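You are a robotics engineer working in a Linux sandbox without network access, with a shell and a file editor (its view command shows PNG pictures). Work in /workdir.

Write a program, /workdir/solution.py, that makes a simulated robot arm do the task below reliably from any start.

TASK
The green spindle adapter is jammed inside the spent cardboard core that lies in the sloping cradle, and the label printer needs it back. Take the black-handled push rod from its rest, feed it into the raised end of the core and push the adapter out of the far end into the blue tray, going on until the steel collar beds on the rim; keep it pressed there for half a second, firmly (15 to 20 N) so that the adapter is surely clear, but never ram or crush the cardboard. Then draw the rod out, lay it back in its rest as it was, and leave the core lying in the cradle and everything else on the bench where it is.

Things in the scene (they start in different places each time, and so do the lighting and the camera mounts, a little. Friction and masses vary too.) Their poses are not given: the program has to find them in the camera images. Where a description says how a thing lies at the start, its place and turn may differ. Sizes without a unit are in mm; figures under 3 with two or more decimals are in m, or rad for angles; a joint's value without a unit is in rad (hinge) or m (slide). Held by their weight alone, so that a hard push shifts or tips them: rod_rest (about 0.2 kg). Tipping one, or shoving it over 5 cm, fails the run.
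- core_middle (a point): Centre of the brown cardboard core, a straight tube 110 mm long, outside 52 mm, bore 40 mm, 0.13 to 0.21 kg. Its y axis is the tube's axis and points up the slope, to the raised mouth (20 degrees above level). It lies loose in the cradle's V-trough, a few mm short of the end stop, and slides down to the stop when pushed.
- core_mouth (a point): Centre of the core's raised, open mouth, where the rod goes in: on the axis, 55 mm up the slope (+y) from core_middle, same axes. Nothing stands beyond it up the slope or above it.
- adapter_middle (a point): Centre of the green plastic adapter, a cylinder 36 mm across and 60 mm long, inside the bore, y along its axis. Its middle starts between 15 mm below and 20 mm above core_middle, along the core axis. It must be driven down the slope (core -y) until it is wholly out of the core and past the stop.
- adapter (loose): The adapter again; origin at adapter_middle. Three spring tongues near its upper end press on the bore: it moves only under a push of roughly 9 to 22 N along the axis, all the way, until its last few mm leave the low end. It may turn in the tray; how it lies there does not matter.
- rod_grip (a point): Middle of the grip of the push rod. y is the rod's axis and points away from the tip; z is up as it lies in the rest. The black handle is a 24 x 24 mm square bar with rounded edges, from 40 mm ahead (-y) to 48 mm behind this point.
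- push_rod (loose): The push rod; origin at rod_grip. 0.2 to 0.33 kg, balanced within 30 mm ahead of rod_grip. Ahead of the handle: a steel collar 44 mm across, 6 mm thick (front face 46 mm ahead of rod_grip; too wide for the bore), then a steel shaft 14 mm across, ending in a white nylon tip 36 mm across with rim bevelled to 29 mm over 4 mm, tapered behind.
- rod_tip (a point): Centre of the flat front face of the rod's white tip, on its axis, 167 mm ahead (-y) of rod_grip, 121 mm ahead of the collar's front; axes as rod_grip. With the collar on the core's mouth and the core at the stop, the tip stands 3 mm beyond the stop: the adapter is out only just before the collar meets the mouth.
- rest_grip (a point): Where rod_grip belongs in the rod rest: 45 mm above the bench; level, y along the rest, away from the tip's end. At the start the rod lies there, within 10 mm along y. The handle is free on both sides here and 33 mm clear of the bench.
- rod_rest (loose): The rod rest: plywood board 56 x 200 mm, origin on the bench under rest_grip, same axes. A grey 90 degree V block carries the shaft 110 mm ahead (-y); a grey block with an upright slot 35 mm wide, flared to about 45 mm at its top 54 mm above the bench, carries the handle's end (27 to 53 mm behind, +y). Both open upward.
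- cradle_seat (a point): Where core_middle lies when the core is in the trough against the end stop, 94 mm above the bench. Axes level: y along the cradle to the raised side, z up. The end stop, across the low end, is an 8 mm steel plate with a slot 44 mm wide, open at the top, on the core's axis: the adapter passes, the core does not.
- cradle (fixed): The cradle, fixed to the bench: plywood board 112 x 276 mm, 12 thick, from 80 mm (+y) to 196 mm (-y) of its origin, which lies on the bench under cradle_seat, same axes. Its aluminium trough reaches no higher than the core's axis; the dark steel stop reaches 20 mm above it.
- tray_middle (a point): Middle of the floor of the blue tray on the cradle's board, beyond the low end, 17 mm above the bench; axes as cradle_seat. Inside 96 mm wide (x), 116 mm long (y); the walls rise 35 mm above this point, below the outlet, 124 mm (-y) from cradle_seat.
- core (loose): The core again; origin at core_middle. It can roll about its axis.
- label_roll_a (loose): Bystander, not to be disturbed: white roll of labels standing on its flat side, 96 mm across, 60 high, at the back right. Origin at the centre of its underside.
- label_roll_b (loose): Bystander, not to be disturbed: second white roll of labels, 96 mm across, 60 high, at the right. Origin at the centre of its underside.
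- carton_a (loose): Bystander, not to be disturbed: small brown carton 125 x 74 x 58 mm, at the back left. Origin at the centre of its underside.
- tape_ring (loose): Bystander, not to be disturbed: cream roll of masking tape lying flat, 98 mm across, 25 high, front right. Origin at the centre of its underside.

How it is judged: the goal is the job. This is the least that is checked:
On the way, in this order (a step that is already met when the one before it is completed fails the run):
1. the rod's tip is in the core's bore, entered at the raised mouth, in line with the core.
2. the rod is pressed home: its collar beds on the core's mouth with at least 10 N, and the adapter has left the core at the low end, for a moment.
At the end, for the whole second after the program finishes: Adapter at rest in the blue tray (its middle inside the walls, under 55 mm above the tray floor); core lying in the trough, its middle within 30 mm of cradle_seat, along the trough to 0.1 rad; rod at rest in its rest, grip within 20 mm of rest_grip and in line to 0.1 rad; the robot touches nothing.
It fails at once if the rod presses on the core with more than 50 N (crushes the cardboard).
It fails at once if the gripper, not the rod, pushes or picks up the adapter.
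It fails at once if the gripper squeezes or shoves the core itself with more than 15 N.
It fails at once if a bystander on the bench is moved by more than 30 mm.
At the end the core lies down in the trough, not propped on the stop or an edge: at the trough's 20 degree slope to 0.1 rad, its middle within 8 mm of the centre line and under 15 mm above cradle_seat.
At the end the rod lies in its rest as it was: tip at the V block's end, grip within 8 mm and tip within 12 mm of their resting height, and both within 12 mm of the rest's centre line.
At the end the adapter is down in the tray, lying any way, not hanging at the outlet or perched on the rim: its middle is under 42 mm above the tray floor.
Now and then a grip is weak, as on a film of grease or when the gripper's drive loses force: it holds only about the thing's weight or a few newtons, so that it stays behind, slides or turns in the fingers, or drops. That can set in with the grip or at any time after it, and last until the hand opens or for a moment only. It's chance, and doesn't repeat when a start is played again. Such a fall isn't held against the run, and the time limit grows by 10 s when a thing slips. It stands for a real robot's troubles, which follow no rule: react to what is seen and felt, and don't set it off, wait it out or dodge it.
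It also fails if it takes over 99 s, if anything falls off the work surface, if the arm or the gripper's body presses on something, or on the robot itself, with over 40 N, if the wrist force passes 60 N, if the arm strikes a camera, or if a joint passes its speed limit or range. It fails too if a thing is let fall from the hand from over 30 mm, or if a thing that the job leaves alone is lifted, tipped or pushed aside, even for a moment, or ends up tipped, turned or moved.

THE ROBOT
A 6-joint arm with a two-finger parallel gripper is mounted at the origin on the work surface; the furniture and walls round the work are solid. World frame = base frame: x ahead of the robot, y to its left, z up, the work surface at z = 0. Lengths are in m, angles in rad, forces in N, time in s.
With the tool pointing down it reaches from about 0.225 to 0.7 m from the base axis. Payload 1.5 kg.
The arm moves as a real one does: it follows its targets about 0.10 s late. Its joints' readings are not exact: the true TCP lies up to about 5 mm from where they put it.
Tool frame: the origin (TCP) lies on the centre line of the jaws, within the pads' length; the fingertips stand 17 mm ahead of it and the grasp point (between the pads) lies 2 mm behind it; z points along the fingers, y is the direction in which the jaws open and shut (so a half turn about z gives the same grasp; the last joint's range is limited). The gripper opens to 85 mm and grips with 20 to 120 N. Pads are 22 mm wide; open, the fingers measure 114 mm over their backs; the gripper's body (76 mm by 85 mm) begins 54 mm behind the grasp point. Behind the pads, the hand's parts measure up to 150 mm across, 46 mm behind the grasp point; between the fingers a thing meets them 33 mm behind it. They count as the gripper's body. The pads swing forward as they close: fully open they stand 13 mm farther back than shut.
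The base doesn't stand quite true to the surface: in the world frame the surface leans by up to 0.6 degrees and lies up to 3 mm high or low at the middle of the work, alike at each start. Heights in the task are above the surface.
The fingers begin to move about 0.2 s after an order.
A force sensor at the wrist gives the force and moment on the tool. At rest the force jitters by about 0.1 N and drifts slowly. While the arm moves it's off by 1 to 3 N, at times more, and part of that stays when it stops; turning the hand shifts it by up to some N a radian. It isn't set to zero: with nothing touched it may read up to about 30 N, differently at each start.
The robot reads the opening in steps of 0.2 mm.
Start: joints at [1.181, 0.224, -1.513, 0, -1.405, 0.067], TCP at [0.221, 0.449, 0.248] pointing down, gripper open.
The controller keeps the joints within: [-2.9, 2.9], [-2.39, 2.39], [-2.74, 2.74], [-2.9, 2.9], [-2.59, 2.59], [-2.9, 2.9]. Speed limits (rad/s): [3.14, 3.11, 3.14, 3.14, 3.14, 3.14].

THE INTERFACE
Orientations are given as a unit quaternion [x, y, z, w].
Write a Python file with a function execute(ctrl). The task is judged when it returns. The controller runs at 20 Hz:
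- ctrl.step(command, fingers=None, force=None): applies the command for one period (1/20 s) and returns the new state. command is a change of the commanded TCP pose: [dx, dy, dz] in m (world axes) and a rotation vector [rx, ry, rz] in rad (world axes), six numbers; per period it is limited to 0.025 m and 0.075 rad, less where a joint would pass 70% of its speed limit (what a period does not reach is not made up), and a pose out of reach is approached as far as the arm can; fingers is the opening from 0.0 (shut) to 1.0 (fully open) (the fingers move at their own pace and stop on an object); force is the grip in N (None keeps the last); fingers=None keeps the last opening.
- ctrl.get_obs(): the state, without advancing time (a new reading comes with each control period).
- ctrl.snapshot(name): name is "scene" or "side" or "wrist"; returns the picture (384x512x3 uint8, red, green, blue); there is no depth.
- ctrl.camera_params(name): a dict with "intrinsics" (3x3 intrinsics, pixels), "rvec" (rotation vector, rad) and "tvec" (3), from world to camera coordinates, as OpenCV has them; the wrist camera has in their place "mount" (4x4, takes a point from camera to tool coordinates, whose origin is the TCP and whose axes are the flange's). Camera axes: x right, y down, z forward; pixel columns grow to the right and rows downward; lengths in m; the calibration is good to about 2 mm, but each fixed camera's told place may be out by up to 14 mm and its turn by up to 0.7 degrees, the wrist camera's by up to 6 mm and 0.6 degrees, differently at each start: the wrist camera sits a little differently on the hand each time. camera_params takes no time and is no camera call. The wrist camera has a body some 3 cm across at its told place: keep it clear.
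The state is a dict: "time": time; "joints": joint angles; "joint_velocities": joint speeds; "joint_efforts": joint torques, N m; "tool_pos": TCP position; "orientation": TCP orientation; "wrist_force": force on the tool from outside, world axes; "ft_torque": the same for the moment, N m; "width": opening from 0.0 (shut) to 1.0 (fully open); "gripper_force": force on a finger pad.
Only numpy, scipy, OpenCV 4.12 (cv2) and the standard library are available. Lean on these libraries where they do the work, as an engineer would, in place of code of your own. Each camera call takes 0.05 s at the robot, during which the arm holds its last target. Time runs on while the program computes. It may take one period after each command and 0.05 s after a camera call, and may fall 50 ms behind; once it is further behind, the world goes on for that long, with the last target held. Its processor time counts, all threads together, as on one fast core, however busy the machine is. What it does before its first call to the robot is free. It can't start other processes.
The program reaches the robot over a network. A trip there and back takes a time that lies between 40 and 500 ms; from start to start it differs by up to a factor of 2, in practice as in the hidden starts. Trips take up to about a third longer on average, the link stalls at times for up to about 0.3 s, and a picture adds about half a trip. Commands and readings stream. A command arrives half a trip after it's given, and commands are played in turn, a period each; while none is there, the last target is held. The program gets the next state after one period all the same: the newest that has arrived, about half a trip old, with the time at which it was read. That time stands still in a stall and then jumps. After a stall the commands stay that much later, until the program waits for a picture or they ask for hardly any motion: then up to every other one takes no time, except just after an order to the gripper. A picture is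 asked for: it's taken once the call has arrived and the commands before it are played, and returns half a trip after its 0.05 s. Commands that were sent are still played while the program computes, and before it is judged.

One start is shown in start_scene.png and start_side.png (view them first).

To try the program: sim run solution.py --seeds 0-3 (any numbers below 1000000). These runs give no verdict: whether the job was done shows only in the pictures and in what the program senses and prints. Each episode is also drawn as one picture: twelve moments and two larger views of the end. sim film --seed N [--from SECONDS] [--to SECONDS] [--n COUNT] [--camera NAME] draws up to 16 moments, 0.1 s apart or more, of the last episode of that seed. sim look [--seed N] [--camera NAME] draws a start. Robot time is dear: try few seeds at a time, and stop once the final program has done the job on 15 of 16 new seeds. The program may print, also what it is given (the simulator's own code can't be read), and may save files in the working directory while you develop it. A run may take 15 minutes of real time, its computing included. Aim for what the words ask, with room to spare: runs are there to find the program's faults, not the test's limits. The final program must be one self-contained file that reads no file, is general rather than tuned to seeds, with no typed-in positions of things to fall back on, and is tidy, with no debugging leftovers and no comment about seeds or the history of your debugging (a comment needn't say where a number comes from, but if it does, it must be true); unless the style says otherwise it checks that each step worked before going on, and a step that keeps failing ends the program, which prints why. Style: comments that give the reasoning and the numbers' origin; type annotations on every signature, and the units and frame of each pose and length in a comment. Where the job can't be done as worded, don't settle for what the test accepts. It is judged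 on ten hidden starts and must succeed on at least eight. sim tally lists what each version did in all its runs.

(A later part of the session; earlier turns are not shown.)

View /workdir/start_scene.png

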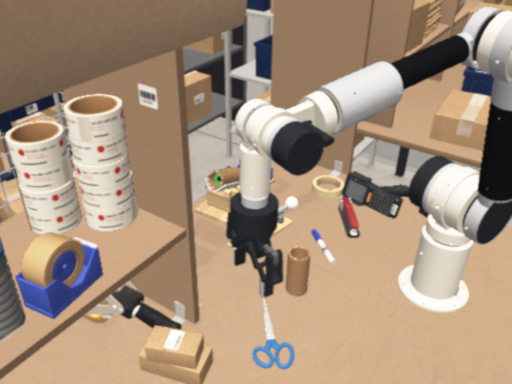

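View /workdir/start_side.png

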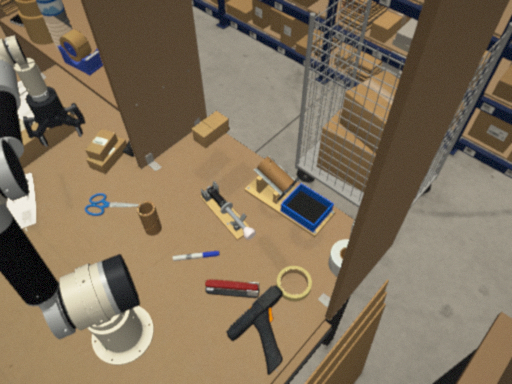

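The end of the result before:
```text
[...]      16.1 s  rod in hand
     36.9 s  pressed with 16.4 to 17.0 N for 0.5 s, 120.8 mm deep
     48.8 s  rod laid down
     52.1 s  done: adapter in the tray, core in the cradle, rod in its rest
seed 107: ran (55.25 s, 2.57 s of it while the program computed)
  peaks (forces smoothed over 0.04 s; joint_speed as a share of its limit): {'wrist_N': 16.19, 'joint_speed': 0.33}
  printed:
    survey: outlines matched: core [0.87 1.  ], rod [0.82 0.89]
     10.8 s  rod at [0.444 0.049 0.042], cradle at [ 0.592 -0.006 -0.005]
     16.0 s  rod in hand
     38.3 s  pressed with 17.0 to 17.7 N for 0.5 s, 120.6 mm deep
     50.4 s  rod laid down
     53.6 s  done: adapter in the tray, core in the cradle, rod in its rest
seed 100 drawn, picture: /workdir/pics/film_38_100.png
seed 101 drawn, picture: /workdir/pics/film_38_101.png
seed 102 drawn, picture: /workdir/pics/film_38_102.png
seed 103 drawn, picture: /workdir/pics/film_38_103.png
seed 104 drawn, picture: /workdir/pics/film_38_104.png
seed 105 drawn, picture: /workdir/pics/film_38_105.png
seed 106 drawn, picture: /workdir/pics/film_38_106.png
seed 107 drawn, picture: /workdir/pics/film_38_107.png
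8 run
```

```bash
cd /workdir; sim run solution.py --seeds 108-115; cat > ends.py <<'E'
import cv2,glob,sys,numpy as np
def end(s):
    im=cv2.imread(sorted(glob.glob(f'pics/film_*_{s}.png'))[-1]);w=im[675:1050,170:430];sd=cv2.resize(im[830:990,790:1030],None,fx=375/160,fy=375/160,interpolation=cv2.INTER_CUBIC)[:375]
    o=np.hstack([w,sd]);cv2.putText(o,str(s),(5,25),0,.8,(255,255,255),2);return o
for f,a in (('m.png',100),('m2.png',108)):
    I=[end(s) for s in range(a,a+8)];cv2.imwrite(f,np.vstack([np.hstack(I[k:k+2]) for k in range(0,8,2)]))
E
python3 ends.py
```

View /workdir/m.png

View /workdir/m2.png

```text
seed 108: ran (54.92 s, 2.73 s of it while the program computed)
  peaks (forces smoothed over 0.04 s; joint_speed as a share of its limit): {'wrist_N': 17.33, 'joint_speed': 0.33}
  printed:
    survey: outlines matched: core [0.87 1.  ], rod [0.76 0.88]
     10.9 s  rod at [0.535 0.217 0.041], cradle at [ 0.581 -0.041 -0.002]
     16.2 s  rod in hand
     38.5 s  pressed with 16.6 to 17.9 N for 0.5 s, 120.0 mm deep
     50.0 s  rod laid down
     53.3 s  done: adapter in the tray, core in the cradle, rod in its rest
seed 109: ran (64.43 s, 3.11 s of it while the program computed)
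  peaks (forces smoothed over 0.04 s; joint_speed as a share of its limit): {'wrist_N': 16.83, 'joint_speed': 0.27}
  printed:
    survey: outlines matched: core [0.94 1.  ], rod [0.82 0.87]
     10.7 s  rod at [0.503 0.198 0.043], cradle at [ 0.625 -0.006 -0.002]
     16.2 s  the rod has moved in the fingers: collar 7.7 mm, tip 11.6 mm
     16.2 s  the grip does not hold
     17.3 s  rod laid down
     25.2 s  rod in hand
     47.4 s  pressed with 16.5 to 17.0 N for 0.5 s, 121.0 mm deep
     59.4 s  rod laid down
     62.8 s  done: adapter in the tray, core in the cradle, rod in its rest
seed 110: ran (21.17 s, 1.64 s of it while the program computed)
  peaks (forces smoothed over 0.04 s; joint_speed as a share of its limit): {'wrist_N': 1.25, 'joint_speed': 0.42}
  printed:
    survey: outlines matched: core [0.9  0.98], rod [0.02 0.03]
    stopped: the core and the rod do not fit the wrist pictures
seed 111: ran (55.52 s, 2.77 s of it while the program computed)
  peaks (forces smoothed over 0.04 s; joint_speed as a share of its limit): {'wrist_N': 16.45, 'joint_speed': 0.31}
  printed:
    survey: outlines matched: core [0.9 1. ], rod [0.74 0.88]
     11.2 s  rod at [0.451 0.06  0.042], cradle at [ 0.596 -0.005 -0.004]
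     16.9 s  rod in hand
     38.1 s  pressed with 16.4 to 17.1 N for 0.5 s, 120.0 mm deep
     50.4 s  rod laid down
     53.8 s  done: adapter in the tray, core in the cradle, rod in its rest
seed 112: ran (53.89 s, 2.59 s of it while the program computed)
  peaks (forces smoothed over 0.04 s; joint_speed as a share of its limit): {'wrist_N': 16.17, 'joint_speed': 0.28}
  printed:
    survey: outlines matched: core [0.87 1.  ], rod [0.71 0.84]
     10.5 s  rod at [0.462 0.183 0.042], cradle at [ 0.603 -0.002 -0.003]
     16.1 s  rod in hand
     37.6 s  pressed with 16.4 to 16.8 N for 0.5 s, 120.5 mm deep
     49.0 s  rod laid down
     52.3 s  done: adapter in the tray, core in the cradle, rod in its rest
seed 113: ran (54.75 s, 2.67 s of it while the program computed)
  peaks (forces smoothed over 0.04 s; joint_speed as a share of its limit): {'wrist_N': 16.34, 'joint_speed': 0.3}
  printed:
    survey: outlines matched: core [0.91 1.  ], rod [0.78 0.88]
     10.5 s  rod at [0.497 0.095 0.041], cradle at [ 0.608 -0.035 -0.004]
     16.0 s  rod in hand
     37.9 s  pressed with 16.3 to 17.0 N for 0.5 s, 120.7 mm deep
     49.5 s  rod laid down
     53.1 s  done: adapter in the tray, core in the cradle, rod in its rest
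seed 114: ran (52.89 s, 2.66 s of it while the program computed)
  peaks (forces smoothed over 0.04 s; joint_speed as a share of its limit): {'wrist_N': 16.14, 'joint_speed': 0.27}
  printed:
    survey: outlines matched: core [0.88 0.99], rod [0.76 0.84]
      9.9 s  rod at [0.398 0.176 0.042], cradle at [ 0.555 -0.03  -0.002]
     15.2 s  rod in hand
     36.8 s  pressed with 16.4 to 16.9 N for 0.5 s, 120.1 mm deep
     48.1 s  rod laid down
     51.3 s  done: adapter in the tray, core in the cradle, rod in its rest
seed 115: ran (55.56 s, 2.79 s of it while the program computed)
  peaks (forces smoothed over 0.04 s; joint_speed as a share of its limit): {'wrist_N': 16.37, 'joint_speed': 0.31}
  printed:
    survey: outlines matched: core [0.88 1.  ], rod [0.67 0.86]
     11.1 s  rod at [0.464 0.059 0.042], cradle at [ 0.586 -0.02  -0.004]
     16.8 s  rod in hand
     38.4 s  pressed with 16.4 to 17.0 N for 0.5 s, 120.3 mm deep
     50.4 s  rod laid down
     53.9 s  done: adapter in the tray, core in the cradle, rod in its rest
seed 108 drawn, picture: /workdir/pics/film_46_108.png
seed 109 drawn, picture: /workdir/pics/film_46_109.png
seed 110 drawn, picture: /workdir/pics/film_46_110.png
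seed 111 drawn, picture: /workdir/pics/film_46_111.png
seed 112 drawn, picture: /workdir/pics/film_46_112.png
seed 113 drawn, picture: /workdir/pics/film_46_113.png
seed 114 drawn, picture: /workdir/pics/film_46_114.png
seed 115 drawn, picture: /workdir/pics/film_46_115.png
8 run
```

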